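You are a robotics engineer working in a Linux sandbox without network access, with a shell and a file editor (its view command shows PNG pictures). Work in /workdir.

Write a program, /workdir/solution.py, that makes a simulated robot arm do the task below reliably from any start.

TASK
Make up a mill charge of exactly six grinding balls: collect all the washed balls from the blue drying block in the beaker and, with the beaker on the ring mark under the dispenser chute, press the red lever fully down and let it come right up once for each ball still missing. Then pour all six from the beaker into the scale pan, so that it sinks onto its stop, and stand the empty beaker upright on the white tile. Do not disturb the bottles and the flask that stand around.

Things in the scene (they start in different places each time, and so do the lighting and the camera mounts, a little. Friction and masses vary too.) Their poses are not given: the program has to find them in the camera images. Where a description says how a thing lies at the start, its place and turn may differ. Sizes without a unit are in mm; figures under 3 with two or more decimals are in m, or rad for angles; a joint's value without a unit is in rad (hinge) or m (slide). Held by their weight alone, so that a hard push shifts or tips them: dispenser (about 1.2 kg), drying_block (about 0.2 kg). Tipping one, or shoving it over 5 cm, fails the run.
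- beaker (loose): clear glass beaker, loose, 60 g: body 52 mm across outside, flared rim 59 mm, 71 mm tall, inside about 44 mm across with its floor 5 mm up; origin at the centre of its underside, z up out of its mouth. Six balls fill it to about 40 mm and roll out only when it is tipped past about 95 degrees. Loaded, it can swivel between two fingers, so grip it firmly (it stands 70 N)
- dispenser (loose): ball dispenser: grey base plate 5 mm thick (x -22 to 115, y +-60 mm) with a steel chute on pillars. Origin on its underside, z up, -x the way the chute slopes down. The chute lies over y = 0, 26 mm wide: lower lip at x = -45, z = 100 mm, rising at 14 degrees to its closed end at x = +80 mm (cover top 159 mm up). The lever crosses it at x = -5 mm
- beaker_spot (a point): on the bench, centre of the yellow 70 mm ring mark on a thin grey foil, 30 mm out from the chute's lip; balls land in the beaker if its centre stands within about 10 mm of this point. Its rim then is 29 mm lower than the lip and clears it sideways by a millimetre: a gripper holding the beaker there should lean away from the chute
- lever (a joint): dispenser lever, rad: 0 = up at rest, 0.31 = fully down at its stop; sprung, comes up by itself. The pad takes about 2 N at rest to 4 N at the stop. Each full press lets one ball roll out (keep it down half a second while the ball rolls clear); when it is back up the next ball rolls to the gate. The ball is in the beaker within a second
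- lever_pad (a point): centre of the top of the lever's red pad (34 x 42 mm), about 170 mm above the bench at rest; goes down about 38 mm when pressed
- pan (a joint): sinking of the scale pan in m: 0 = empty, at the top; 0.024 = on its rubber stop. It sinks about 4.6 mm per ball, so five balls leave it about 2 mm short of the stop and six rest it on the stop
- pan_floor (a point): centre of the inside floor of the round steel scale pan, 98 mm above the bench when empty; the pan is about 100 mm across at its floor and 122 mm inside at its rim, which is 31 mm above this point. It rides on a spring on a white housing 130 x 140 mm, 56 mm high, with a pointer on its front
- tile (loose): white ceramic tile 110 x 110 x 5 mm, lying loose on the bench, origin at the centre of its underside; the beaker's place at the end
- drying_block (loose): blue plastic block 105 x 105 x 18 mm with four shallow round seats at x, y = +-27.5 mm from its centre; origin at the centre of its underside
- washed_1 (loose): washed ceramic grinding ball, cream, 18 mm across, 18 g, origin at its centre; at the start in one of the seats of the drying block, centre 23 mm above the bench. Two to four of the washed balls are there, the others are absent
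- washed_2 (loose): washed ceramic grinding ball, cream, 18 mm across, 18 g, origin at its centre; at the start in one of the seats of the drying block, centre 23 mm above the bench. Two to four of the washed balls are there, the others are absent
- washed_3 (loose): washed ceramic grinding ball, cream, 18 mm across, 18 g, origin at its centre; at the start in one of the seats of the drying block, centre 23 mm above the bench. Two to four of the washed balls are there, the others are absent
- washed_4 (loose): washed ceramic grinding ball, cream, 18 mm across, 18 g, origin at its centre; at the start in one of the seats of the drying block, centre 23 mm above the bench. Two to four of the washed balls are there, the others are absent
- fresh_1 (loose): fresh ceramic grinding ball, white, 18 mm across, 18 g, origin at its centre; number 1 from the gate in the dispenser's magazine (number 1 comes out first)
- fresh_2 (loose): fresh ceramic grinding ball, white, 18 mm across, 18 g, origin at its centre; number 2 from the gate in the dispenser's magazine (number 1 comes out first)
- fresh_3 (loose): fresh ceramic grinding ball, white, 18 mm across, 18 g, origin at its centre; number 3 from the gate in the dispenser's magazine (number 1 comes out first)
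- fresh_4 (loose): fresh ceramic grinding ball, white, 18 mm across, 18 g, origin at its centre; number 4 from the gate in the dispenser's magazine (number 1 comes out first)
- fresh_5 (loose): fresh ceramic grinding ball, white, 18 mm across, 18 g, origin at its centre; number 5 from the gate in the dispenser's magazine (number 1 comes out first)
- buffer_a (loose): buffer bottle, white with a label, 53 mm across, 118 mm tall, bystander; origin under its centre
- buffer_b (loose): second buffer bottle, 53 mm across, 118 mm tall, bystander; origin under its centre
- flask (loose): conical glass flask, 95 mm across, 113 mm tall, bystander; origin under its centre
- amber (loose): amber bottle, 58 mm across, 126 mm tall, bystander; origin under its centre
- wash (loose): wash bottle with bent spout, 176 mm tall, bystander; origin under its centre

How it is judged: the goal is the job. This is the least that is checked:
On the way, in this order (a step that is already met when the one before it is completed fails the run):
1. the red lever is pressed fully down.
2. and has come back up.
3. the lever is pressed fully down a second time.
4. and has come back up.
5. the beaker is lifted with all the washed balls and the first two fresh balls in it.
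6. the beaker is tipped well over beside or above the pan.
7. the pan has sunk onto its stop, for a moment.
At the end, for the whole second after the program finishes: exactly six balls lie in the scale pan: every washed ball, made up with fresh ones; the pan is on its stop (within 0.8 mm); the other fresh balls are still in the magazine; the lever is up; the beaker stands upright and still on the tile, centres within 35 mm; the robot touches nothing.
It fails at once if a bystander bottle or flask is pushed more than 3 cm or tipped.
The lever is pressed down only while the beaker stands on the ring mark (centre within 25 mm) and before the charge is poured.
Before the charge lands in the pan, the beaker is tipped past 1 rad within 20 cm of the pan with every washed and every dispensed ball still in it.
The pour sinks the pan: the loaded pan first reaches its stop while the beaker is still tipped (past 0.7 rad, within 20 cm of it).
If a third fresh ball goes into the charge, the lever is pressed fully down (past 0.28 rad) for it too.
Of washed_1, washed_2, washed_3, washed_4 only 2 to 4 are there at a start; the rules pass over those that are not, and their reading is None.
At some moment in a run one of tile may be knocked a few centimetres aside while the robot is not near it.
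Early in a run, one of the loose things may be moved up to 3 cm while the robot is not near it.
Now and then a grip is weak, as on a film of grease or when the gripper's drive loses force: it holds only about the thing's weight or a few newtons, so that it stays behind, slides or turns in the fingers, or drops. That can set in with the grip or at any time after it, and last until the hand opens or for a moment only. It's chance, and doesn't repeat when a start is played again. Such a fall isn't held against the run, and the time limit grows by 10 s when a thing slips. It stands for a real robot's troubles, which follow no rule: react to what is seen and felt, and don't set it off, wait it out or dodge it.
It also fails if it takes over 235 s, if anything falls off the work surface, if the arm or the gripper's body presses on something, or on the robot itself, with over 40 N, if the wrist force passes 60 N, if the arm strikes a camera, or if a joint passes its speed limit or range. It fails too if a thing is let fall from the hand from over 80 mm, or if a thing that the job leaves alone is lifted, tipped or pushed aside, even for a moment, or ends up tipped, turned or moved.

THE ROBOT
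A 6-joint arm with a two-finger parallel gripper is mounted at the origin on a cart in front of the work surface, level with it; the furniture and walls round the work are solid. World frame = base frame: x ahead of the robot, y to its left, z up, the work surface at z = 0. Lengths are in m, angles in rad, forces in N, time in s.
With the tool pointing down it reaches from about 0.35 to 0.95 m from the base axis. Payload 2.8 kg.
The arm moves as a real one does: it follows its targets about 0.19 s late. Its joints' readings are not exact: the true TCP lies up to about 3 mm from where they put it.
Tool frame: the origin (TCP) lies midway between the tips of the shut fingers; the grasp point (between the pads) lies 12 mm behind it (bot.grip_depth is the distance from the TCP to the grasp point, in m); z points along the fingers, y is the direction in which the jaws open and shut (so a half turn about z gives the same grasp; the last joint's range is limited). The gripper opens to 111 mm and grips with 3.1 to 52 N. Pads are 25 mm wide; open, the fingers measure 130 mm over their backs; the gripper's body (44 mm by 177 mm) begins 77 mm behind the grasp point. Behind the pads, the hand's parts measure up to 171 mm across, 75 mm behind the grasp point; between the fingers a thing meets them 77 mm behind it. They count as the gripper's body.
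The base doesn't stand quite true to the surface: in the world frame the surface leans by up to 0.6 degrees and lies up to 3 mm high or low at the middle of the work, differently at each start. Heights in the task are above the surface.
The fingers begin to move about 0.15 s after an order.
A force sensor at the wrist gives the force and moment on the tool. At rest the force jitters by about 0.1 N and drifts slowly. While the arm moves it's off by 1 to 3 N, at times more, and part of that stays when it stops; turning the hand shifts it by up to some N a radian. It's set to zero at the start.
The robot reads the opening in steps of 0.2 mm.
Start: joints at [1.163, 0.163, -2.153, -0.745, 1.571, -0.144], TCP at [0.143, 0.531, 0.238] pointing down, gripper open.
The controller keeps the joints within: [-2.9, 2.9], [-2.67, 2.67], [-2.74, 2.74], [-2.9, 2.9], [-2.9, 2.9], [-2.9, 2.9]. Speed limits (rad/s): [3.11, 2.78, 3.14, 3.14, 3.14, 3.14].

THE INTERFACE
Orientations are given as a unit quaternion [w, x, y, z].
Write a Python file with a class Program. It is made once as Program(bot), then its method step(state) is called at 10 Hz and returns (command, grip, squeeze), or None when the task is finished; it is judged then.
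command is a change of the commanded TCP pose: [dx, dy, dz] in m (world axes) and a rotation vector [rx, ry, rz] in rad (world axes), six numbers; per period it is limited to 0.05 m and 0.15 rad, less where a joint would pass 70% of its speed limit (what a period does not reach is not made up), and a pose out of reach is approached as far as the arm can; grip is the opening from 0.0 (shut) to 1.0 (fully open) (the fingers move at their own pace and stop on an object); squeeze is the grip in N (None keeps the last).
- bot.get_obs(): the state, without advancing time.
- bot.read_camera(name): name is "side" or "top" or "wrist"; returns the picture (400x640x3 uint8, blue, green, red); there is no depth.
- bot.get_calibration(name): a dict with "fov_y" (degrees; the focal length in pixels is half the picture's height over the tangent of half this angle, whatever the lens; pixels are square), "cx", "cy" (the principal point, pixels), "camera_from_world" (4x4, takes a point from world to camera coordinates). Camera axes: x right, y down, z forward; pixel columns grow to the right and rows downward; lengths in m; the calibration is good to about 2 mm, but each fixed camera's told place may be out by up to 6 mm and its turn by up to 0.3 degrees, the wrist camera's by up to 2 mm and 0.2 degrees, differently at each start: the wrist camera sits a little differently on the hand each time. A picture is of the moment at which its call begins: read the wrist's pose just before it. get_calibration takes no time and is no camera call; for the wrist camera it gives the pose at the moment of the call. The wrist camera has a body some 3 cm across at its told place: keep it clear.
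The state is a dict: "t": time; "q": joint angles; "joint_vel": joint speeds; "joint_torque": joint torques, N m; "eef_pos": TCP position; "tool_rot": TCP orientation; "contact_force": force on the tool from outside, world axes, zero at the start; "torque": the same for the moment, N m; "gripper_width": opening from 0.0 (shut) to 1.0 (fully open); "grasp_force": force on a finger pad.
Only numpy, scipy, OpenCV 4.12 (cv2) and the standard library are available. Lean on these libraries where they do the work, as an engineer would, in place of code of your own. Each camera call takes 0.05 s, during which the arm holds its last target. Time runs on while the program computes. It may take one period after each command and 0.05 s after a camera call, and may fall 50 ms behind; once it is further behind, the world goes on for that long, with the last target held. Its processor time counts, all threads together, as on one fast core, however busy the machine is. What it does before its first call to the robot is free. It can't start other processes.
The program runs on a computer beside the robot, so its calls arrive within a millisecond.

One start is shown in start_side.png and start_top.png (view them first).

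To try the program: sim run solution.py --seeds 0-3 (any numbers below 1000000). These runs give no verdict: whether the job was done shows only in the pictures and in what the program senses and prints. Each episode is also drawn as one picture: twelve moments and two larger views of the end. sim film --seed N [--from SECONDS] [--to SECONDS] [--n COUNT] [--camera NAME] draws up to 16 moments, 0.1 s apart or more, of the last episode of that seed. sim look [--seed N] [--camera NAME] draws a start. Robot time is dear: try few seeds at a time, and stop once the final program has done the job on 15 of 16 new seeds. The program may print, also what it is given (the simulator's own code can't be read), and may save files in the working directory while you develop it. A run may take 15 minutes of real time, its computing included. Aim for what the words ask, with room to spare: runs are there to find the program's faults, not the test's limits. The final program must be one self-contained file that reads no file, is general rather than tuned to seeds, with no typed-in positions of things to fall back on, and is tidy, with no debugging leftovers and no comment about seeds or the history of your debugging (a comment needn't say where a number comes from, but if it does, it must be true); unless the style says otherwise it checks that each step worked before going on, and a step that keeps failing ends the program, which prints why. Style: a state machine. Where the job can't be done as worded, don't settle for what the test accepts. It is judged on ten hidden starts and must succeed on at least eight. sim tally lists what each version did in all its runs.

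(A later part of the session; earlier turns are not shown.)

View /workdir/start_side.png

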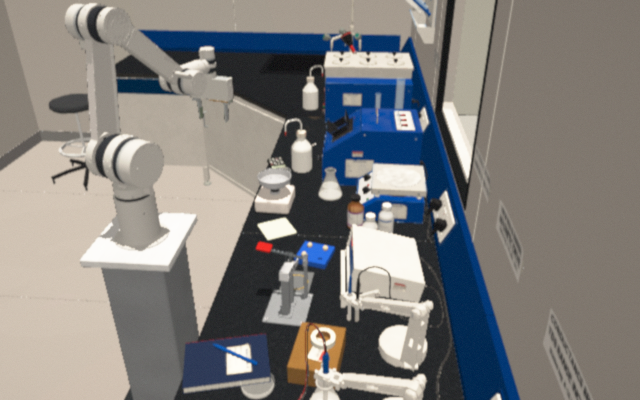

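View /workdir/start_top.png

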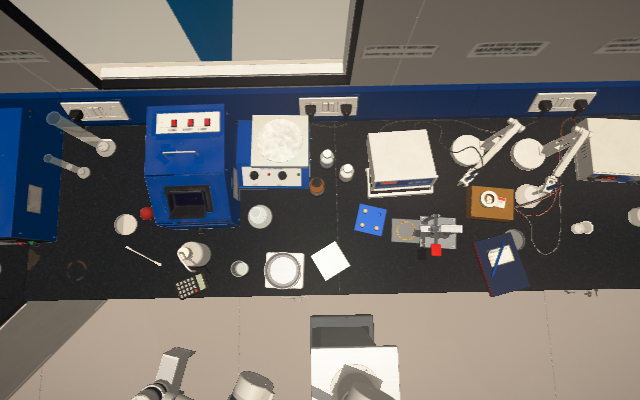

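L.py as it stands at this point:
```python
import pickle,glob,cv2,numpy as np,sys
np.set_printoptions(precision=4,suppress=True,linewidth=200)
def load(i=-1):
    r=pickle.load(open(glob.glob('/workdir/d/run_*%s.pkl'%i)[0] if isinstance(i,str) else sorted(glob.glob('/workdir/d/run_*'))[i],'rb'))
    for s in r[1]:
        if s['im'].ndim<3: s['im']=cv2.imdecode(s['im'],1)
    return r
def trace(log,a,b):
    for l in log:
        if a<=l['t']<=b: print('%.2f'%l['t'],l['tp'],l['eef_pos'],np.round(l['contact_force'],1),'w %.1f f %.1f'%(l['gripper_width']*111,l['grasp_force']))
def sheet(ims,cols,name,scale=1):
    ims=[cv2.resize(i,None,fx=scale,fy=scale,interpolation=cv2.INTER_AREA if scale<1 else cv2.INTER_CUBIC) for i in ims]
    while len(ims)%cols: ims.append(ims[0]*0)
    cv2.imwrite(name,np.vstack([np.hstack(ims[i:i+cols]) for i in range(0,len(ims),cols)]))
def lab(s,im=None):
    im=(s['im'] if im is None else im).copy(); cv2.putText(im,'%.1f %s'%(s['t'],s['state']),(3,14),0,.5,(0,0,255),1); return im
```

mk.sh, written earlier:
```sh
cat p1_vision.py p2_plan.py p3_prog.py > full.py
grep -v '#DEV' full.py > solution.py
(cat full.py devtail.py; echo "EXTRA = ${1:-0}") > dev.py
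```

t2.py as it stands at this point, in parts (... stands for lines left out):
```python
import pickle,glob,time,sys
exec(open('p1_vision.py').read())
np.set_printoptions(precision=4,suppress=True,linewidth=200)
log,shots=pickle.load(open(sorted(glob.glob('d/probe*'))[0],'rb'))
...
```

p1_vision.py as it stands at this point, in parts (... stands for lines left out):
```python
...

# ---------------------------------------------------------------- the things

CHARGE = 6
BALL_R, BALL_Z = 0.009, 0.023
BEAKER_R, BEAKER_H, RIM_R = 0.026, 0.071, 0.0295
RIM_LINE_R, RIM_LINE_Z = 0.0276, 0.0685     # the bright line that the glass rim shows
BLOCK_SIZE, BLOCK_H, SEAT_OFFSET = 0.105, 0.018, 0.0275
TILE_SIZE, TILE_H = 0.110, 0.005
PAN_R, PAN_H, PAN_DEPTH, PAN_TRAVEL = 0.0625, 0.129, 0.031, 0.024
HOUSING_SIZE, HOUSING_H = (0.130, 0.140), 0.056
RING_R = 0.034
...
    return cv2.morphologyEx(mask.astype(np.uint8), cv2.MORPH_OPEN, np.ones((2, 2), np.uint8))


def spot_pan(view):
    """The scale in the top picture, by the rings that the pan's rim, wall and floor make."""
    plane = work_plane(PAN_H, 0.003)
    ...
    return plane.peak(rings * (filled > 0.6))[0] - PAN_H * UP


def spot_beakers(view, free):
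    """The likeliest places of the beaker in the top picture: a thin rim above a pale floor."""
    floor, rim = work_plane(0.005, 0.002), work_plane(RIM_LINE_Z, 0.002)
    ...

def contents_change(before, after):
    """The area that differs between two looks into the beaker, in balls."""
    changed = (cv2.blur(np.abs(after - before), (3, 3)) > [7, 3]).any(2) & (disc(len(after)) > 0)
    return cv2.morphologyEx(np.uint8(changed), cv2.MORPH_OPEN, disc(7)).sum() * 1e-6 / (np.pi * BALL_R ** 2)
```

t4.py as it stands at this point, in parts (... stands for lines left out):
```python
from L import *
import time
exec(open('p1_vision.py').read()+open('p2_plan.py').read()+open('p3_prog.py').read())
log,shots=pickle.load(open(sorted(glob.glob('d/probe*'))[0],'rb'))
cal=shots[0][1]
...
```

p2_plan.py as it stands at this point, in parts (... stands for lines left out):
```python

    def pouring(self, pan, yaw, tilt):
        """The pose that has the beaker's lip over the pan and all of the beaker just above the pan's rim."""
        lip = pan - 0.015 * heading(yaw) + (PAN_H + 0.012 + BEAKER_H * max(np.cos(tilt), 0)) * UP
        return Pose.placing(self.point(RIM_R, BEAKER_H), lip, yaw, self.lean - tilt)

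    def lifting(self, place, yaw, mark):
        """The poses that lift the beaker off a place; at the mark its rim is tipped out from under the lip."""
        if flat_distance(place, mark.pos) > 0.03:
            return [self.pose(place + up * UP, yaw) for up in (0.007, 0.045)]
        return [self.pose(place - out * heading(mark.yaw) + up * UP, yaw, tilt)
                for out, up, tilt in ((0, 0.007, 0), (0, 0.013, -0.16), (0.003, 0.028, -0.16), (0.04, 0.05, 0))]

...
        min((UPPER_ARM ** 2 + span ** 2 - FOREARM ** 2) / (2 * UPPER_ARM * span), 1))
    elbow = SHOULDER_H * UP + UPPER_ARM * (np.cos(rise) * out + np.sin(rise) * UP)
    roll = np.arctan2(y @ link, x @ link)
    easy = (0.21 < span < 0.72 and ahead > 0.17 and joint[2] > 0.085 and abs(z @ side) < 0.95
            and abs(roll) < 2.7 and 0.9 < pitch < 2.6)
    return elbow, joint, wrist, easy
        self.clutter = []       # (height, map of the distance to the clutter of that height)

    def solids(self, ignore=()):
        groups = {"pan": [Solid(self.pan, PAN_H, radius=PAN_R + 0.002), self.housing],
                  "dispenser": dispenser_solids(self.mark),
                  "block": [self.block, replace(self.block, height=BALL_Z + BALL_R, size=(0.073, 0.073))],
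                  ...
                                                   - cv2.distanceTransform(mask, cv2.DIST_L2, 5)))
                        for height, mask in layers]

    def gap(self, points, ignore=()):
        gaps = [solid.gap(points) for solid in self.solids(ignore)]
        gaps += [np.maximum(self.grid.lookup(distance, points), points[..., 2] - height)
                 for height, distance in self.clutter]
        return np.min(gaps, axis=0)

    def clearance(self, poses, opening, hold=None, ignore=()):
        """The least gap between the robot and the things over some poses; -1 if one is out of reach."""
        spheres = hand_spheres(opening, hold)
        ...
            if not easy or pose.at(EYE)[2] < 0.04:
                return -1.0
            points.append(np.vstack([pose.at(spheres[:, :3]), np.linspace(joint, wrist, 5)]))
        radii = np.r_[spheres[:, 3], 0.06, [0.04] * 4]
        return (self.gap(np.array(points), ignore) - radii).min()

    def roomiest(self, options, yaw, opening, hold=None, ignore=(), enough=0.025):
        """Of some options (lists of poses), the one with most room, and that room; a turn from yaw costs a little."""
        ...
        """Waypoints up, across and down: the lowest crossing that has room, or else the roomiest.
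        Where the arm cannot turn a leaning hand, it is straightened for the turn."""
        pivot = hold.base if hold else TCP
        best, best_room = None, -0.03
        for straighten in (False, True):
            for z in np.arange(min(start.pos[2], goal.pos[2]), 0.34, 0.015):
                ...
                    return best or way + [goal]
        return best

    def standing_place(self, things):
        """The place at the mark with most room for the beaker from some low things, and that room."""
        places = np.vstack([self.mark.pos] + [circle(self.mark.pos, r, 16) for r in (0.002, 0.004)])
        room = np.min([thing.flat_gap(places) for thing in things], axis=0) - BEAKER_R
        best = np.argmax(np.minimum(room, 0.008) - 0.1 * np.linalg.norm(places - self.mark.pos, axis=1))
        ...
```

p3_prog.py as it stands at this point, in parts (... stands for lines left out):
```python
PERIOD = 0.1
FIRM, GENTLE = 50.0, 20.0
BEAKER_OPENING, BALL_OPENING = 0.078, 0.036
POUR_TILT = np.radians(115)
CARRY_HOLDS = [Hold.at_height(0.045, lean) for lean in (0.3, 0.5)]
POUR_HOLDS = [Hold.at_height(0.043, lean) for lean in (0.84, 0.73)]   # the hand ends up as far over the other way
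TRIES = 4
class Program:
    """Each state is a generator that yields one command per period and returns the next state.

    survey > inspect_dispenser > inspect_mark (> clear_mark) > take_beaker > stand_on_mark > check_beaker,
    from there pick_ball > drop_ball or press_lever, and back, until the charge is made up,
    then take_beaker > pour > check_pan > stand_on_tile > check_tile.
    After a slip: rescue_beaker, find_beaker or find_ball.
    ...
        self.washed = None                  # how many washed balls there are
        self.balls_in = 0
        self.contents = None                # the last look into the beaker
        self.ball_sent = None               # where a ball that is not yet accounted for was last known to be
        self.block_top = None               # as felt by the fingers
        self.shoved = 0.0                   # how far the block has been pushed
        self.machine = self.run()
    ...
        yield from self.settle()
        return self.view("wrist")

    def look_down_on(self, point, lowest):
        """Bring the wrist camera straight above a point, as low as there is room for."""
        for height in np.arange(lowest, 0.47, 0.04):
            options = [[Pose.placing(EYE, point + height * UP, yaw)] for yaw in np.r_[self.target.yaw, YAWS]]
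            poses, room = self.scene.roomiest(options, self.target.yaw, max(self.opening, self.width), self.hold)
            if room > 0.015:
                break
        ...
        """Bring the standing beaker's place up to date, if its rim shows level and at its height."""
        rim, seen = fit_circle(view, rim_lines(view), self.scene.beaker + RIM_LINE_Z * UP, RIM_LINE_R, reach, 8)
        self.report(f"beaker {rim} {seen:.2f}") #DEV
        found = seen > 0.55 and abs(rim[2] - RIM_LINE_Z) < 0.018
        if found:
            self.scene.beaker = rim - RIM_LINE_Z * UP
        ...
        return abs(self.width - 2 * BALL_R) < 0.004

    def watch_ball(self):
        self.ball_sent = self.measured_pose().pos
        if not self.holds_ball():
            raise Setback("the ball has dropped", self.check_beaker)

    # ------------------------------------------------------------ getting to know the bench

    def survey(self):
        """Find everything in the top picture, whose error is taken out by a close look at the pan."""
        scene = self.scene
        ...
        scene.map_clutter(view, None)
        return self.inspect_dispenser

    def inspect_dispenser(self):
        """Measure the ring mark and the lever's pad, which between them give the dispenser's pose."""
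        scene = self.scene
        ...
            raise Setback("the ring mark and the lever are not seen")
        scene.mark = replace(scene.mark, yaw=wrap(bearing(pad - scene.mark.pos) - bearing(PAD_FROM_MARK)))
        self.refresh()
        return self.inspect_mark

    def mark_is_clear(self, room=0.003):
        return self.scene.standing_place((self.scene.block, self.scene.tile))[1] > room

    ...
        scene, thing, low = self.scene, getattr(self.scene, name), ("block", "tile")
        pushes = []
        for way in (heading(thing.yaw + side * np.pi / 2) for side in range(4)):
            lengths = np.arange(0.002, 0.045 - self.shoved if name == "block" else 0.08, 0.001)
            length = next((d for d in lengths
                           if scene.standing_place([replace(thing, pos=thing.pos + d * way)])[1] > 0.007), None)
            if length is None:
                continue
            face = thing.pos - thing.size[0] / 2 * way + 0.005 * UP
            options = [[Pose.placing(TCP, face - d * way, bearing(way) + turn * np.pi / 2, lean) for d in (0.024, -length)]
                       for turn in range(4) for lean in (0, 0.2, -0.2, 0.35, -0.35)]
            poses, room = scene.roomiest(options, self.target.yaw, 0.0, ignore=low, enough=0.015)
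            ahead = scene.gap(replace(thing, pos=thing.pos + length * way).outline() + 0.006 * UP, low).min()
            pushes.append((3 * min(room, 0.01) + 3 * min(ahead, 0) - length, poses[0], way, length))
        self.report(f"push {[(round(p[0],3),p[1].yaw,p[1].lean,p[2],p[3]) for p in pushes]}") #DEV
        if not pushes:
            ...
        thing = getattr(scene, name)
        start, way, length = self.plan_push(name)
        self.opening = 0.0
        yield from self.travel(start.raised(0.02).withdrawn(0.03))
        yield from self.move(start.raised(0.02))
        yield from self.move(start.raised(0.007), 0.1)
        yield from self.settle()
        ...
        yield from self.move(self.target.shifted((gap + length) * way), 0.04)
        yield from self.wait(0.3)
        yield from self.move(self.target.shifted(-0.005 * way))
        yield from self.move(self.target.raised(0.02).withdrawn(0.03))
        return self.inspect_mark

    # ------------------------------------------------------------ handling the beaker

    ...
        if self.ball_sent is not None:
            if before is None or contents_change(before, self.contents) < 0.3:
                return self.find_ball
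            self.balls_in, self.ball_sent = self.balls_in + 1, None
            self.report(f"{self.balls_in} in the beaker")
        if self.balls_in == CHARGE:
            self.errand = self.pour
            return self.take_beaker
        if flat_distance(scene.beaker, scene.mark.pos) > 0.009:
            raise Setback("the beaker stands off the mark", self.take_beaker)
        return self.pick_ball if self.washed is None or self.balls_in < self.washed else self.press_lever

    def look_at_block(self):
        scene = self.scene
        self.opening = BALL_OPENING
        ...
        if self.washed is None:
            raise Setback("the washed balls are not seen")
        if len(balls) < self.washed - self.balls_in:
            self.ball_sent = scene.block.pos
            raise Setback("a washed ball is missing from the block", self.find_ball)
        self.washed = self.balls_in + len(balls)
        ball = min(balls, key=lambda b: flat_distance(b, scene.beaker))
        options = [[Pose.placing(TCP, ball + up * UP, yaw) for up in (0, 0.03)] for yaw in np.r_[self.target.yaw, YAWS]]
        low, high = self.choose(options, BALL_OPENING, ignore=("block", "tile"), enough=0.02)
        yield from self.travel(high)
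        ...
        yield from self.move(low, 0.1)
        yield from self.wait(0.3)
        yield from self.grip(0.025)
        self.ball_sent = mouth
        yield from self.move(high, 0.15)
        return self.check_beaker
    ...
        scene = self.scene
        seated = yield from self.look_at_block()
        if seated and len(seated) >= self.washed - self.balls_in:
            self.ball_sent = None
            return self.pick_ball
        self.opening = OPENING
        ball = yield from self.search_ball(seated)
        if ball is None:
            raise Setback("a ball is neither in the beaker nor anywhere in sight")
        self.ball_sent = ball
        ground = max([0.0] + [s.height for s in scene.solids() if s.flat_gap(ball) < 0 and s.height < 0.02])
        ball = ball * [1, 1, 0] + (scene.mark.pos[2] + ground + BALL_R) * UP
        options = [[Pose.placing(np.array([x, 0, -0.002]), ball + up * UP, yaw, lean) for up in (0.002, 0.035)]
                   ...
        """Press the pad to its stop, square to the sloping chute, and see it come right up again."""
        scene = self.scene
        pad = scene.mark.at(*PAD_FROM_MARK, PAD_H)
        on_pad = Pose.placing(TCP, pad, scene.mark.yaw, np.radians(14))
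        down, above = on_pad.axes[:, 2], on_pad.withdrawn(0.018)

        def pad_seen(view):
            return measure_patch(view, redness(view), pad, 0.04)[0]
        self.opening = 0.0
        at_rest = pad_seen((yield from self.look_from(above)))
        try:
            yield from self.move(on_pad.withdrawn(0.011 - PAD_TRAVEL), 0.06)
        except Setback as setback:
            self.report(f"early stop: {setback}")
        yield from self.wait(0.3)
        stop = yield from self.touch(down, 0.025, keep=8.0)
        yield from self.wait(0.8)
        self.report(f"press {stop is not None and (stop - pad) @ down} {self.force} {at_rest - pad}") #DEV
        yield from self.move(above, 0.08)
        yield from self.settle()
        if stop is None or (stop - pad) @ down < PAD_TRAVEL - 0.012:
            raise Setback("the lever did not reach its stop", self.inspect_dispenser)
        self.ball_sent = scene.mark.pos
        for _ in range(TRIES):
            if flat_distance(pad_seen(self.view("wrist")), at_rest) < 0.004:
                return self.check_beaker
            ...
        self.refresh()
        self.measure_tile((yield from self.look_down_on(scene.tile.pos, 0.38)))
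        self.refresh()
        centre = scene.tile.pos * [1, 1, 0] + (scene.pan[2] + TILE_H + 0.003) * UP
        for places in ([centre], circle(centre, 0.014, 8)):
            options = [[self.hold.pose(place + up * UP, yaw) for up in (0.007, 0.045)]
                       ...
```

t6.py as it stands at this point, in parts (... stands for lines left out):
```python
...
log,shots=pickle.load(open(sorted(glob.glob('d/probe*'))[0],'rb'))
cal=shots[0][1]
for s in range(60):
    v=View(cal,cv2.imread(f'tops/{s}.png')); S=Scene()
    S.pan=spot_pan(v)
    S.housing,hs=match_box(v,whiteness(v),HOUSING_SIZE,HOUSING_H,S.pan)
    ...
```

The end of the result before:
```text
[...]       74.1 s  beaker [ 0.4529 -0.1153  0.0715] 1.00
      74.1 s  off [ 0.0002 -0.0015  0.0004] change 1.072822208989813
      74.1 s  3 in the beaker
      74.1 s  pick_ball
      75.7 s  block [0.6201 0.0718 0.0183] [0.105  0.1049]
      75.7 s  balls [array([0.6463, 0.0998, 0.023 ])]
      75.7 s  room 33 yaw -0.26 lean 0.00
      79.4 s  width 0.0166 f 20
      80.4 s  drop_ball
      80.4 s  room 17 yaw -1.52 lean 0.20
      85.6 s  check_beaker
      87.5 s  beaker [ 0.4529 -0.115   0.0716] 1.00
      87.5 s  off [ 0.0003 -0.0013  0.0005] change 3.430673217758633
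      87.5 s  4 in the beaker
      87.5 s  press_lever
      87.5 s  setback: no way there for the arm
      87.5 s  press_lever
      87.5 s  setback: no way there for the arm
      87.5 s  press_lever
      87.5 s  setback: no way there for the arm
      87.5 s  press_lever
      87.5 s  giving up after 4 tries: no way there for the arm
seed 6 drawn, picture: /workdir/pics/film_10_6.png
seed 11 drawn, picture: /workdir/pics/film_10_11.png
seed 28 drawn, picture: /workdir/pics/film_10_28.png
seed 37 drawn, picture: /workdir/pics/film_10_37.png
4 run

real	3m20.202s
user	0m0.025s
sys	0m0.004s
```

```bash
cd /workdir; sim film --seed 28 --from 10 --to 11.7 --n 8 --camera wrist; sim film --seed 28 --from 10.5 --to 11.7 --n 4; python3 -c "
from L import *
log,sh,m=load('6391')
trace(log,48.4,50.4)
o=[s['im'][45:135,271:361] for s in sh if s['state']=='check_beaker' and s['cam']=='wrist']
o2=[cv2.cvtColor(np.clip((i[...,2].astype(int)-i[...,0])*6+60,0,255).astype('u1'),cv2.COLOR_GRAY2BGR) for i in o]
sheet(o+o2,7,'b.png',3)
"
```

View /workdir/pics/film_10_28.png

View /workdir/b.png

```text
picture: /workdir/pics/part_2_28.png
picture: /workdir/pics/part_3_28.png
48.49 [0.6335 0.0596 0.0212] [0.6337 0.0595 0.0224] [-1.2  0.1  0.3] w 16.6 f 20.0
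48.59 [0.6335 0.0596 0.0212] [0.6339 0.0595 0.0225] [-1.  -0.   0.1] w 16.6 f 20.0
48.69 [0.6335 0.0596 0.0233] [0.6341 0.0595 0.0226] [-1.2  0.1  0.7] w 17.5 f 2.9
48.79 [0.6335 0.0596 0.0271] [0.634  0.0595 0.0225] [-1.1  0.2  0.5] w 17.5 f 2.6
48.89 [0.6335 0.0596 0.0292] [0.6341 0.0595 0.0228] [-0.7 -0.4 -0.2] w 17.5 f 2.6
48.99 [0.6335 0.0596 0.0292] [0.634  0.0595 0.025 ] [-1.1 -0.   0.5] w 16.8 f 2.6
49.09 [0.6335 0.0596 0.0292] [0.6352 0.0594 0.029 ] [-2.   0.4  3.3] w 11.9 f 2.8
49.19 [0.6335 0.0596 0.0292] [0.6358 0.0594 0.0311] [-1.9 -0.3  5.2] w 7.1 f 2.9
49.29 [0.6335 0.0596 0.0292] [0.6358 0.0595 0.0314] [-1.5 -0.4  4.6] w 6.0 f 2.5
49.39 [0.6335 0.0596 0.0292] [0.6355 0.0595 0.0311] [ 0.1 -0.1  0.2] w 8.8 f 0.2
49.49 [0.6335 0.0596 0.0292] [0.6352 0.0595 0.0308] [-0.5 -0.6 -0.4] w 19.7 f 0.0
49.59 [0.6335 0.0596 0.0292] [0.6352 0.0595 0.0308] [-0.4 -0.4 -0.2] w 31.6 f 0.0
49.69 [0.6335 0.0596 0.0292] [0.6351 0.0594 0.0308] [-0.8 -0.7 -0.3] w 35.4 f 0.0
49.79 [0.6335 0.0596 0.0292] [0.6352 0.0595 0.0308] [-0.6 -0.6 -0.2] w 36.0 f 0.0
49.89 [0.6335 0.0596 0.0292] [0.6351 0.0595 0.0307] [-0.7 -0.5 -0.5] w 36.0 f 0.0
49.99 [0.6335 0.0596 0.0327] [0.635  0.0595 0.0307] [-0.5 -0.5 -0.5] w 36.0 f 0.0
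50.09 [0.6335 0.0596 0.0402] [0.6338 0.0596 0.031 ] [-0.9  0.1 -0.6] w 36.0 f 0.0
50.19 [0.6335 0.0596 0.0478] [0.6333 0.0595 0.0352] [-0.7  0.3 -0.9] w 36.0 f 0.0
50.29 [0.6335 0.0596 0.0512] [0.6341 0.0595 0.0431] [-0.6  0.3 -0.2] w 36.0 f 0.0
```

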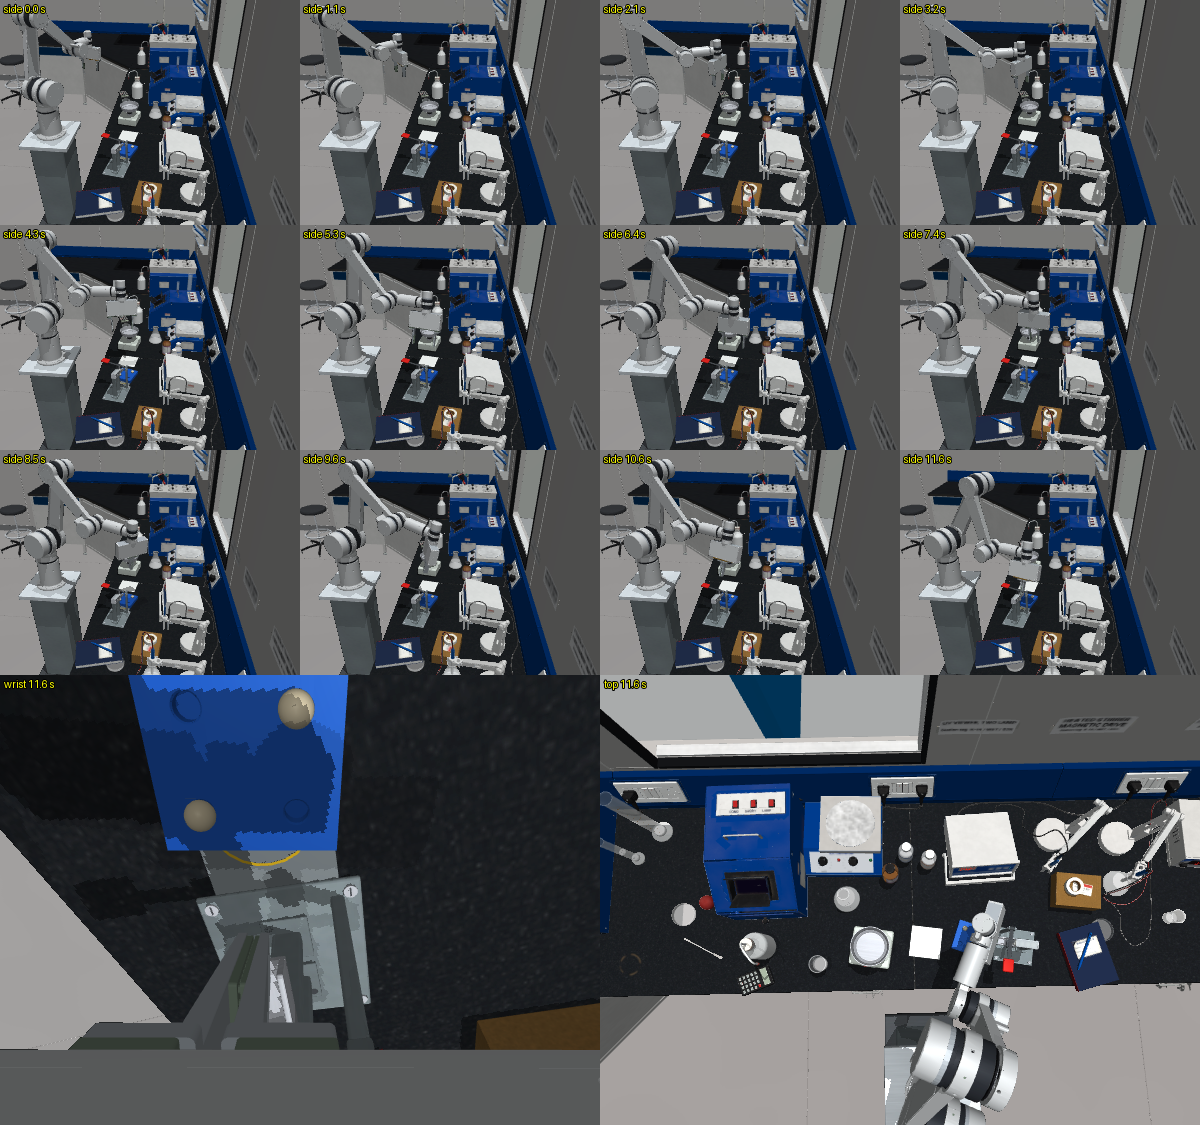

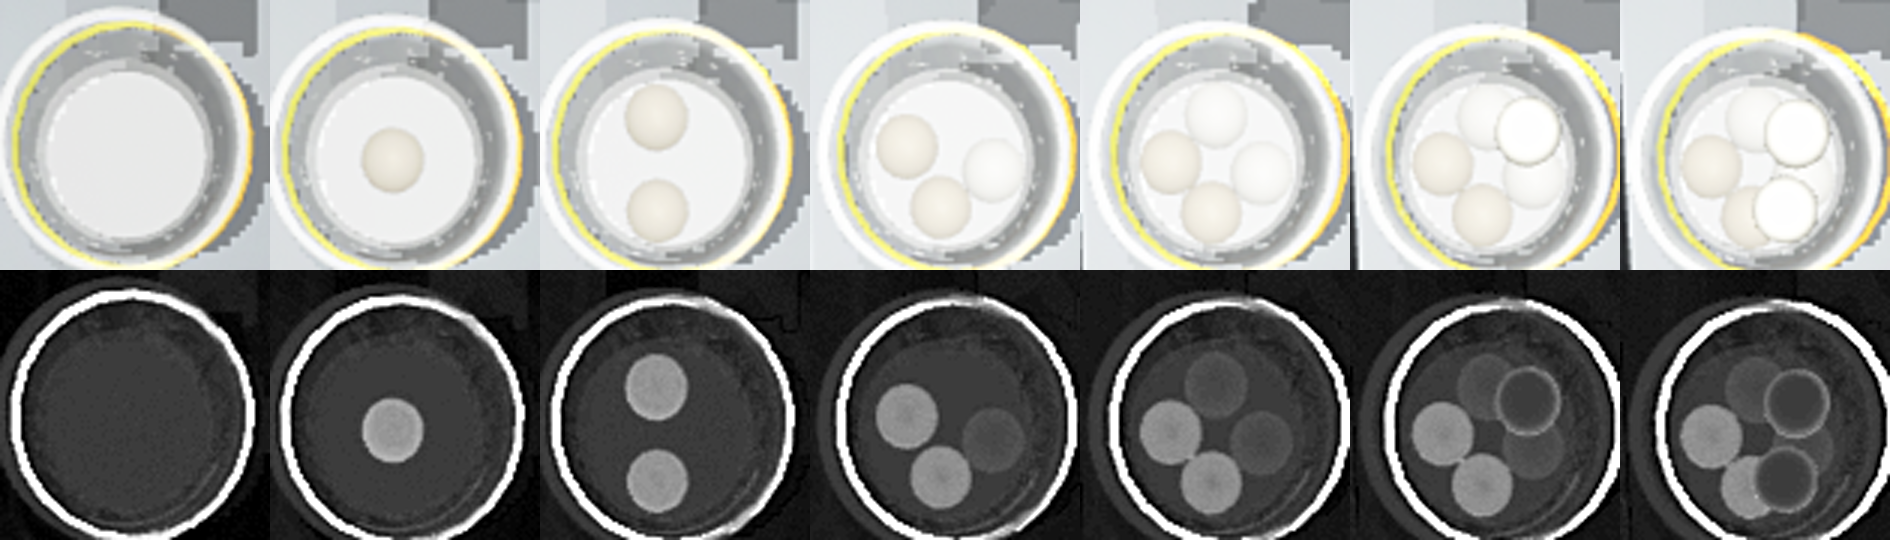

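```bash
cd /workdir; python3 - <<'E'
def sub(s,a,b):
    assert a in s,a
    return s.replace(a,b)
s=open('p1_vision.py').read()
s=sub(s,"PAN_R, PAN_H, PAN_DEPTH, PAN_TRAVEL = 0.0625,","PAN_R, PAN_H, PAN_DEPTH, PAN_TRAVEL = 0.0617,")
a=s.index("def spot_pan");b=s.index("def spot_beakers")
s=s[:a]+'''def spot_scale(view):
    """The scale's housing in the top picture: the rings of the pan's rim, wall and floor on a white box."""
    plane, white = work_plane(PAN_H, 0.003), whiteness(view)
    rings = roundness(plane, [plane.draw(view, brightness(view))], PAN_R - 0.018, PAN_R + 0.004, 8)
    filled = plane.band_mean(plane.draw(view, np.float32(things_mask(view))), 0, PAN_R)
    found = []
    for rim, score in plane.peaks(rings * (filled > 0.6), 4):
        housing, match = match_box(view, white, HOUSING_SIZE, HOUSING_H, rim - PAN_H * UP, 0.01)
        found.append((score + match, replace(housing, pos=rim - PAN_H * UP)))
    if PRINT: print([round(f[0], 2) for f in found], end=" ") #DEV
    return max(found, key=lambda pair: pair[0])[1]


'''+s[b:]
s=sub(s,"CHARGE = 6\n","PRINT = False #DEV\nCHARGE = 6\n")
s=sub(s,"> [7, 3]).any(2)","> [4, 2]).any(2)").replace("cv2.MORPH_OPEN, disc(7)).sum() * 1e-6","cv2.MORPH_OPEN, disc(5)).sum() * 1e-6")
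open('p1_vision.py','w').write(s)

s=open('p2_plan.py').read()
s=sub(s,"0.21 < span < 0.72 and ahead > 0.17","0.195 < span < 0.72 and ahead > 0.16")
s=sub(s,"PAN_H + 0.012 + BEAKER_H","PAN_H + 0.01 + BEAKER_H")
s=sub(s,"radius=PAN_R + 0.002","radius=PAN_R + 0.003")
s=sub(s,"(0.002, 0.004)])","(0.0025, 0.005)])")
s=sub(s,'''        radii = np.r_[spheres[:, 3], 0.06, [0.04] * 4]
        return (self.gap(np.array(points), ignore) - radii).min()
''','''        points, radii = np.array(points), np.r_[spheres[:, 3], 0.06, [0.04] * 4]
        known = (self.solid_gap(points, ignore) - radii).min()
        # The clutter is mapped larger than it is; the known things are not, so cutting into them counts for more.
        return min(known, 5 * known, (self.clutter_gap(points) - radii).min())
''')
a=s.index("    def gap(self, points, ignore");b=s.index("    def clearance")
s=s[:a]+'''    def solid_gap(self, points, ignore=()):
        return np.min([solid.gap(points) for solid in self.solids(ignore)], axis=0)

    def clutter_gap(self, points):
        return np.min([np.maximum(self.grid.lookup(distance, points), points[..., 2] - height)
                       for height, distance in self.clutter], axis=0)

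    def gap(self, points, ignore=()):
        return np.minimum(self.solid_gap(points, ignore), self.clutter_gap(points))

'''+s[b:]
a=s.index("        best, best_room = None, -0.03");b=s.index("    def standing_place")
s=s[:a]+'''        at_ends = min(self.clearance([start, goal], opening, hold), 0.0) - 0.004

        def room_along(*poses):
            return self.clearance([p for a, b in zip(poses, poses[1:]) for p in a.steps_to(b, pivot)], opening, hold)
        best, best_room = None, -0.01
        for straighten in (False, True):
            for z in np.arange(min(start.pos[2], goal.pos[2]), 0.34, 0.015):
                first, last = (pose.raised(max(z - pose.pos[2], 0)) for pose in (start, goal))
                way = [first, replace(first, lean=0.0), replace(last, lean=0.0), last] if straighten else [first, last]
                room = room_along(*way)
                if room > best_room + 0.002 and min(room_along(start, first), room_along(last, goal)) > at_ends:
                    best, best_room = way + [goal], room
                if best_room > 0.017:
                    return best
        return best

'''+s[b:]
open('p2_plan.py','w').write(s)

s=open('p3_prog.py').read()
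a=s.index("    def survey(self)");b=s.index("    def inspect_dispenser")
s=s[:a]+'''    def locate_all(self, view):
        scene = self.scene = Scene()
        scene.housing = spot_scale(view)
        scene.pan = scene.housing.pos
        scene.block, block_match = match_box(view, blueness(view), (BLOCK_SIZE,) * 2, BLOCK_H)
        not_block = 1 - view.silhouette([scene.block.outline()])
        scene.tile, tile_match = match_box(view, whiteness(view) * not_block, (TILE_SIZE,) * 2, TILE_H)
        scene.mark = spot_mark(view)
        if scene.mark is None or min(block_match, tile_match) < 0.6:
            raise Setback("the dispenser, the drying block or the tile is not found")
        scene.beaker = spot_beakers(view, 1 - scene.known_pixels(view))[0]
        scene.map_bench(view)
        scene.map_clutter(view, None)

    def survey(self):
        """Find everything in the top picture, whose error is then taken out by a close look at the pan."""
        if self.target is not self.home:
            yield from self.travel(self.home)
        yield from self.wait(PERIOD)
        calibration, image = self.bot.get_calibration("top"), self.bot.read_camera("top")
        self.locate_all(View(calibration, image))
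        rough = self.scene.pan
        view = yield from self.look_down_on(rough, 0.41, self.scene.mark.yaw / 2)
        pan = self.measure_pan(view, rough + PAN_H * UP) - PAN_H * UP
        self.top_correction = (pan - rough) * [1, 1, 0]
        self.locate_all(View(calibration, image, self.top_correction))
        self.scene.pan = pan
        return self.inspect_dispenser

'''+s[b:]
s=sub(s,"if self.target is not self.home:","if flat_distance(self.target.pos, self.home.pos) > 0.01:")
s=sub(s,'''    def look_down_on(self, point, lowest):
        """Bring the wrist camera straight above a point, as low as there is room for."""
''','''    def look_down_on(self, point, lowest, best_yaw=None):
        """Bring the wrist camera straight above a point, as low as there is room for."""
        best_yaw = self.target.yaw if best_yaw is None else best_yaw
''')
s=sub(s,'''for yaw in np.r_[self.target.yaw, YAWS]]
            poses, room = self.scene.roomiest(options, self.target.yaw, max(''','''for yaw in np.r_[best_yaw, YAWS]]
            poses, room = self.scene.roomiest(options, best_yaw, max(''')
s=sub(s,"abs(rim[2] - RIM_LINE_Z) < 0.018","abs(rim[2] - RIM_LINE_Z - self.scene.pan[2]) < 0.02")
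s=sub(s,"def mark_is_clear(self, room=0.003)","def mark_is_clear(self, room=0.002)")
s=sub(s,"d * way)])[1] > 0.007","d * way)])[1] > 0.0055").replace("0.045 - self.shoved","0.044 - self.shoved")
s=sub(s,'''            options = [[Pose.placing(TCP, face - d * way, bearing(way) + turn * np.pi / 2, lean) for d in (0.024, -length)]
                       for turn in range(4) for lean in (0, 0.2, -0.2, 0.35, -0.35)]
''','''            starts = [Pose.placing(TCP, face - 0.024 * way, bearing(way) + turn * np.pi / 2, lean)
                      for turn in range(4) for lean in (0, 0.25, -0.25, 0.4, -0.4, 0.55, -0.55)]
            options = [[start, start.shifted((0.012 + length) * way)]
                       + [start.raised(0.02).withdrawn(d) for d in np.arange(0, 0.121, 0.02)] for start in starts]
''')
s=sub(s,"pushes.append((3 * min(room, 0.01)","if room > 0:\n                pushes.append((3 * min(room, 0.01)")
s=sub(s,"yield from self.travel(start.raised(0.02).withdrawn(0.03))\n        yield from self.move(start.raised(0.02))","yield from self.travel(start.raised(0.02).withdrawn(0.12))\n        yield from self.move(start.raised(0.02), 0.15)")
s=sub(s,"self.move(self.target.raised(0.02).withdrawn(0.03))","self.move(self.target.raised(0.02), 0.15)\n        yield from self.move(self.target.withdrawn(0.1), 0.2)")
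s=sub(s,'''        on_pad = Pose.placing(TCP, pad, scene.mark.yaw, np.radians(14))
        down, above = on_pad.axes[:, 2], on_pad.withdrawn(0.018)
''','''        square = Pose.placing(TCP, pad, scene.mark.yaw, CHUTE_SLOPE)
        # Close to the base the arm has to reach back, and presses with a corner of the fingertips.
        reaching_back = Pose.placing(np.array([0.01, 0, 0]), pad, scene.mark.yaw + np.pi / 2, -0.3)
        down = square.axes[:, 2]
        options = [[pose.shifted(d * down) for d in (-0.018, PAD_TRAVEL - 0.011, PAD_TRAVEL)]
                   for pose in (square, reaching_back)]
        above, nearly_down, _ = self.choose(options, 0.0, ignore=("dispenser",))
''')
s=sub(s,'''        try:
            yield from self.move(on_pad.withdrawn(0.011 - PAD_TRAVEL), 0.06)
        except Setback as setback:
            self.report(f"early stop: {setback}")
''','''        self.ball_sent, self.ball_aimed = scene.mark.pos, False
        try:
            yield from self.move(nearly_down, 0.06)
        except Setback:
            pass    # the stop came early; it is felt for again below
''')
s=sub(s,'''        if stop is None or (stop - pad) @ down < PAD_TRAVEL - 0.012:
            raise Setback("the lever did not reach its stop", self.inspect_dispenser)
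        self.ball_sent = scene.mark.pos
''','''        if stop is None or (stop - nearly_down.pos) @ down < 0:
            self.ball_sent = None
            raise Setback("the lever did not reach its stop", self.inspect_dispenser)
        self.ball_sent, self.ball_aimed = scene.mark.pos, True
''').replace("        self.ball_sent, self.ball_aimed = scene.mark.pos, False\n","").replace("            self.ball_sent = None\n            raise Setback(\"the lever did","            raise Setback(\"the lever did")
s=sub(s,"{stop is not None and (stop - pad) @ down}","{stop is not None and (stop - nearly_down.pos) @ down + 0.027}")
s=sub(s,"self.ball_sent = mouth","self.ball_sent, self.ball_aimed = mouth, True")
s=sub(s,"self.ball_sent = self.measured_pose().pos","self.ball_sent, self.ball_aimed = self.measured_pose().pos, False")
s=sub(s,"self.ball_sent = scene.block.pos","self.ball_sent, self.ball_aimed = scene.block.pos, False")
s=sub(s,"self.ball_sent = ball\n","self.ball_sent, self.ball_aimed = ball, False\n")
s=sub(s,"        self.block_top = None ","        self.ball_aimed = False             # whether that ball was sent right into the beaker's mouth\n        self.block_top = None ")
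s=sub(s,'''        if ball is None:
            raise''','''        if ball is None and self.ball_aimed:
            self.count_ball("it does not show there, but is nowhere else")
            return self.check_beaker
        if ball is None:
            raise''')
s=sub(s,'''            self.balls_in, self.ball_sent = self.balls_in + 1, None
            self.report(f"{self.balls_in} in the beaker")
''','''            self.count_ball("seen")
''')
s=sub(s,"    def look_at_block(self)",'''    def count_ball(self, evidence):
        self.balls_in, self.ball_sent = self.balls_in + 1, None
        self.report(f"ball {self.balls_in} is in the beaker ({evidence})")

    def look_at_block(self)''')
s=sub(s,"(scene.pan[2] + TILE_H + 0.003) * UP","((scene.pan[2] + scene.mark.pos[2]) / 2 + TILE_H) * UP").replace("for up in (0.007, 0.045)]\n                       for place in places","for up in (0.009, 0.045)]\n                       for place in places")
s=sub(s,'''        return self.inspect_mark

    def mark_is_clear''','''        return self.inspect_mark if self.contents is None else self.check_beaker

    def mark_is_clear''')
s=sub(s,"POUR_TILT = np.radians(115)\n","POUR_TILT, CHUTE_SLOPE = np.radians(115), np.radians(14)\n")
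open('p3_prog.py','w').write(s)
E
sh mk.sh
cat > mock.py <<'E'
from L import *
import io,contextlib,time,traceback
src=open('full.py').read(); exec(src)
log,shots=pickle.load(open(sorted(glob.glob('d/probe*'))[0],'rb'))
cal=shots[0][1]; wc=[s for s in shots if s[0]=='wrist'][0]
class Bot:
    def __init__(b,s): b.im=cv2.imread(f'tops/{s}.png')
    def get_obs(b): return dict(log[0])
    def get_calibration(b,n): return cal if n=='top' else wc[1]
    def read_camera(b,n): return b.im
class M(Program):
    worst=0; t=0; minroom=1
    def view(s,n): return None
    def refresh(s): pass
    def measure_pan(s,v,g): return g
    def measure_block(s,v): pass
    def measure_tile(s,v): pass
    def measure_ring(s,v,r): return True
    def measure_beaker(s,v,r): return True
    def watch_beaker(s): pass
    def feel_beaker(s): pass
    def holds_ball(s): return True
    def touch(s,d,reach,keep=1):
        yield from s.wait(1.5); k=.011 if keep>1 else .006
        yield from s.command(s.target.shifted(d*k)); return s.target.pos
    def step2(s):
        o=dict(s.obs); o['t']+=.1; o['eef_pos']=s.target.pos; o['tool_rot']=Rotation.from_matrix(s.target.axes).as_quat(scalar_first=True); o['grasp_force']=50; o['gripper_width']=(s.opening or .052*(s.squeeze>30))/OPENING
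        t=time.time(); r=s.step(o); s.worst=max(s.worst,time.time()-t); return r
    def move(s,goal,*a,**k):
        if s.target.pos[0]>.3:
            r=s.scene.clearance(s.target.steps_to(goal,s.hold.base if s.hold else TCP),s.opening,s.hold,ignore=('beaker','block','tile')+(('dispenser',) if s.name=='press_lever' else ()))
            if r<.004: s.low[s.name]=min(s.low.get(s.name,99),round(r*1000))
        yield from super().move(goal,*a,**k)
    def report(s,t):
        super().report(t)
        if ' ' not in t: s.name=t
for seed in ([int(a) for a in sys.argv[1:]] or range(60)):
    m=M(Bot(seed)); m.low={}
    measure_patch=lambda v,f,g,r:(g,0,0); redness_=redness
    _red=redness
    redness=lambda v,_r=_red:None if v is None else _r(v)
    seated_balls=lambda v,b:[b.at(i*.0275,j*.0275,BALL_Z) for i in(-1,1) for j in (-1,1)][m.balls_in:]
    beaker_contents=lambda *a:1; contents_change=lambda *a:1; count_in_pan=lambda *a:6
    buf=io.StringIO()
    with contextlib.redirect_stdout(buf):
        try:
            while m.step2() is not None: pass
        except Exception: traceback.print_exc(file=buf)
    L=buf.getvalue().splitlines()
    if len(sys.argv)>1: print(buf.getvalue())
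    print(seed,L[-1][:60],'cpu %.2f'%m.worst,m.low,[l[10:] for l in L if 'setback' in l][:2],'shove %.3f'%m.shoved if m.shoved else '',flush=True)
E
(python3 mock.py > mock.txt; cat mock.txt) & 
cat > t7.py <<'E'
from L import *
exec(open('full.py').read()); PRINT=True
log,shots=pickle.load(open(sorted(glob.glob('d/probe*'))[0],'rb'))
for s in range(60): spot_scale(View(shots[0][1],cv2.imread(f'tops/{s}.png')))
print()
for i in ('6391','6276','6273','3063'):
    log,sh,m=load(i); prev=None
    for s in [s for s in sh if s['state'] in('check_beaker','take_beaker') and s['cam']=='wrist' and not s['hold'] and s['t']>20]:
        v=View(s['cal'],s['im']); rim,seen=fit_circle(v,rim_lines(v),s['beaker']+RIM_LINE_Z*UP,RIM_LINE_R,.03,8)
        cur=beaker_contents(v,rim-RIM_LINE_Z*UP)
        if prev is not None: print('%.2f'%contents_change(prev,cur),end=' ')
        prev=cur
    print()
E
python3 t7.py; wait
```

```text
[1.44, 0.79, 0.66, 0.73] [1.52, 0.79, 0.71, 0.79] [1.4, 0.7, 0.73, 0.66] [1.46, 0.69, 0.68, 0.61] [1.57, 0.79, 0.73, 0.64] [1.58, 0.67, 0.69, 0.61] [1.51, 0.72, 0.72, 0.65] [1.57, 0.75, 0.78, 0.66] [1.57, 0.7, 0.77, 0.53] [1.49, 0.77, 0.7, 0.63] [1.52, 0.65, 0.79, 0.69] [1.13, 0.78, 0.78, 0.58] [1.54, 0.77, 0.75, 0.64] [1.43, 0.77, 0.68, 0.72] [1.55, 0.72, 0.81, 0.7] [1.55, 0.7, 0.68, 0.7] [1.56, 0.68, 0.73, 0.64] [1.51, 0.79, 0.83, 0.6] [1.51, 0.7, 0.67, 0.63] [1.51, 0.68, 0.71, 0.57] [1.44, 0.77, 0.7, 0.71] [1.53, 0.87, 0.62, 0.69] [1.47, 0.77, 0.7, 0.7] [0.76, 1.29, 0.56, 0.68] [1.55, 0.7, 0.73, 0.59] [0.79, 1.31, 0.69, 0.66] [1.54, 0.72, 0.69, 0.74] [1.57, 0.78, 0.8, 0.69] [1.57, 0.79, 0.69, 0.7] [1.57, 0.77, 0.7, 0.68] [1.45, 0.77, 0.75, 0.74] [1.55, 0.81, 0.74, 0.58] [1.62, 0.8, 0.75, 0.72] [1.58, 0.74, 0.69, 0.77] [1.47, 0.75, 0.75, 0.57] [1.5, 0.73, 0.7, 0.62] [1.49, 0.76, 0.76, 0.69] [1.53, 0.79, 0.71, 0.58] [1.52, 0.78, 0.83, 0.7] [1.52, 0.73, 0.76, 0.69] [1.5, 0.79, 0.77, 0.65] [1.44, 0.7, 0.82, 0.72] [1.46, 0.77, 0.73, 0.62] [1.58, 0.72, 0.76,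 0.69] [1.45, 0.68, 0.72, 0.79] [0.78, 1.3, 0.72, 0.6] [1.56, 0.75, 0.88, 0.57] [1.55, 0.78, 0.81, 0.67] [1.51, 0.76, 0.76, 0.62] [1.55, 0.81, 0.77, 0.64] [1.5, 0.79, 0.8, 0.64] [1.57, 0.75, 0.72, 0.67] [1.31, 0.72, 0.72, 0.72] [1.54, 0.75, 0.71, 0.72] [1.5, 0.75, 0.7, 0.6] [1.47, 0.71, 0.71, 0.56] [1.48, 0.67, 0.71, 0.76] [1.53, 0.77, 0.72, 0.66] [1.53, 0.72, 0.82, 0.59] [1.6, 0.76, 0.74, 0.72] 
4.59 2.71 3.36 1.89 0.96 1.03 2.13 
1.22 2.66 1.16 4.00 
1.06 2.18 1.17 3.35 1.60 1.29 
4.59 2.62 1.16 1.43 1.60 1.16 
0  117.7 s  done: six balls in the pan, beaker on the tile cpu 0.45 {} [] 
1  120.1 s  done: six balls in the pan, beaker on the tile cpu 0.44 {} [] 
2  111.9 s  done: six balls in the pan, beaker on the tile cpu 0.45 {} [] 
3  118.4 s  done: six balls in the pan, beaker on the tile cpu 0.46 {} [] 
4  136.1 s  giving up after 4 tries: no way there for the arm cpu 0.45 {'stand_on_tile': -1000} ['setback: something lies on the ring mark', 'setback: no way there for the arm'] shove 0.005
5  107.5 s  giving up after 4 tries: no way there for the arm cpu 0.45 {} ['setback: no way there for the arm', 'setback: no way there for the arm'] 
6  116.8 s  giving up after 4 tries: no way there for the arm cpu 0.46 {'stand_on_tile': -1000} ['setback: no way there for the arm', 'setback: no way there for the arm'] 
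7  108.7 s  done: six balls in the pan, beaker on the tile cpu 0.47 {} [] 
8  123.3 s  done: six balls in the pan, beaker on the tile cpu 0.47 {} [] 
9  111.4 s  done: six balls in the pan, beaker on the tile cpu 0.47 {} [] 
10  122.2 s  done: six balls in the pan, beaker on the tile cpu 0.46 {} [] 
11  115.4 s  done: six balls in the pan, beaker on the tile cpu 0.45 {} [] 
12  120.6 s  done: six balls in the pan, beaker on the tile cpu 0.46 {} [] 
13  133.1 s  done: six balls in the pan, beaker on the tile cpu 0.45 {'check_beaker': -1, 'pick_ball': -1, 'press_lever': -1, 'take_beaker': -16, 'pour': -9, 'stand_on_tile': -2, 'check_tile': -2} [] 
14  115.7 s  done: six balls in the pan, beaker on the tile cpu 0.44 {} [] 
15  113.9 s  done: six balls in the pan, beaker on the tile cpu 0.45 {} [] 
16  134.0 s  giving up after 4 tries: no way there for the arm cpu 0.44 {'take_beaker': 0, 'stand_on_tile': -1000} ['setback: no way there for the arm', 'setback: no way there for the arm'] 
17  113.1 s  done: six balls in the pan, beaker on the tile cpu 0.45 {} [] 
18  104.7 s  giving up after 4 tries: no way there for the arm cpu 0.46 {'stand_on_tile': -1000} ['setback: no way there for the arm', 'setback: no way there for the arm'] 
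19  145.6 s  done: six balls in the pan, beaker on the tile cpu 0.47 {'stand_on_mark': -14, 'check_beaker': -14, 'pick_ball': -7, 'drop_ball': -8, 'press_lever': -7, 'take_beaker': -14, 'pour': 2} [] 
20  127.0 s  done: six balls in the pan, beaker on the tile cpu 0.46 {'drop_ball': 1, 'check_beaker': 1} [] 
21  129.6 s  done: six balls in the pan, beaker on the tile cpu 0.45 {} ['setback: something lies on the ring mark'] shove 0.022
22  112.3 s  giving up after 4 tries: no way there for the arm cpu 0.46 {'stand_on_tile': -1000} ['setback: no way there for the arm', 'setback: no way there for the arm'] 
23  129.9 s  done: six balls in the pan, beaker on the tile cpu 0.45 {} [] 
24  129.5 s  done: six balls in the pan, beaker on the tile cpu 0.45 {'clear_mark': 4, 'stand_on_tile': -1000, 'check_tile': -1000} ['setback: something lies on the ring mark'] shove 0.038
25  124.6 s  done: six balls in the pan, beaker on the tile cpu 0.45 {} [] 
26  106.4 s  giving up after 4 tries: no way there for the arm cpu 0.45 {} ['setback: no way there for the arm', 'setback: no way there for the arm'] 
27  135.6 s  giving up after 4 tries: no way there for the arm cpu 0.46 {'stand_on_mark': 1, 'check_beaker': -7, 'drop_ball': -7, 'take_beaker': 0, 'stand_on_tile': -1000} ['setback: no way there for the arm', 'setback: no way there for the arm'] 
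28  126.9 s  done: six balls in the pan, beaker on the tile cpu 0.46 {} ['setback: something lies on the ring mark'] shove 0.037
29  114.5 s  done: six balls in the pan, beaker on the tile cpu 0.46 {} [] 
30  112.8 s  done: six balls in the pan, beaker on the tile cpu 0.45 {} [] 
31  114.6 s  done: six balls in the pan, beaker on the tile cpu 0.45 {} [] 
32  125.3 s  done: six balls in the pan, beaker on the tile cpu 0.47 {} [] 
33  115.5 s  done: six balls in the pan, beaker on the tile cpu 0.46 {} [] 
34  115.1 s  done: six balls in the pan, beaker on the tile cpu 0.46 {} [] 
35  110.5 s  giving up after 4 tries: no way there for the arm cpu 0.46 {'stand_on_tile': -1000} ['setback: no way there for the arm', 'setback: no way there for the arm'] 
36  112.9 s  giving up after 4 tries: no way there for the arm cpu 0.47 {} ['setback: no way there for the arm', 'setback: no way there for the arm'] 
37  130.2 s  done: six balls in the pan, beaker on the tile cpu 0.45 {} ['setback: something lies on the ring mark'] 
38  124.2 s  done: six balls in the pan, beaker on the tile cpu 0.45 {} ['setback: something lies on the ring mark'] shove 0.017
39  121.1 s  done: six balls in the pan, beaker on the tile cpu 0.45 {} [] 
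40  116.6 s  done: six balls in the pan, beaker on the tile cpu 0.45 {'stand_on_tile': -12, 'check_tile': 3} [] 
41  113.9 s  done: six balls in the pan, beaker on the tile cpu 0.45 {} [] 
42  115.8 s  giving up after 4 tries: no way there for the arm cpu 0.46 {} ['setback: no way there for the arm', 'setback: no way there for the arm'] 
43  116.5 s  giving up after 4 tries: no way there for the arm cpu 0.46 {'stand_on_tile': -1000} ['setback: no way there for the arm', 'setback: no way there for the arm'] 
44  121.6 s  done: six balls in the pan, beaker on the tile cpu 0.46 {} [] 
45  113.0 s  done: six balls in the pan, beaker on the tile cpu 0.46 {} [] 
46  123.5 s  done: six balls in the pan, beaker on the tile cpu 0.46 {} [] 
47  131.2 s  done: six balls in the pan, beaker on the tile cpu 0.46 {} [] 
48  117.3 s  done: six balls in the pan, beaker on the tile cpu 0.46 {'drop_ball': 1, 'check_beaker': 1} [] 
49  117.1 s  done: six balls in the pan, beaker on the tile cpu 0.46 {} [] 
50  111.0 s  done: six balls in the pan, beaker on the tile cpu 0.46 {} [] 
51  150.3 s  giving up after 4 tries: no way there for the arm cpu 0.47 {'stand_on_mark': -3, 'check_beaker': -18, 'pick_ball': -18, 'drop_ball': 0, 'press_lever': -18, 'take_beaker': -18, 'stand_on_tile': -1000} ['setback: no way there for the arm', 'setback: no way there for the arm'] 
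52  115.3 s  done: six balls in the pan, beaker on the tile cpu 0.46 {} [] 
53  125.8 s  done: six balls in the pan, beaker on the tile cpu 0.45 {} [] 
54  115.2 s  done: six balls in the pan, beaker on the tile cpu 0.46 {'drop_ball': -7, 'check_beaker': -7} [] 
55  117.1 s  giving up after 4 tries: no way there for the arm cpu 0.46 {'stand_on_tile': -1000} ['setback: no way there for the arm', 'setback: no way there for the arm'] 
56  131.8 s  done: six balls in the pan, beaker on the tile cpu 0.45 {} [] 
57  144.3 s  done: six balls in the pan, beaker on the tile cpu 0.45 {'stand_on_mark': 1, 'check_beaker': -5, 'drop_ball': -5, 'take_beaker': 1} [] 
58  119.7 s  done: six balls in the pan, beaker on the tile cpu 0.45 {} [] 
59  120.5 s  done: six balls in the pan, beaker on the tile cpu 0.45 {'stand_on_tile': 3, 'check_tile': 3} []
```

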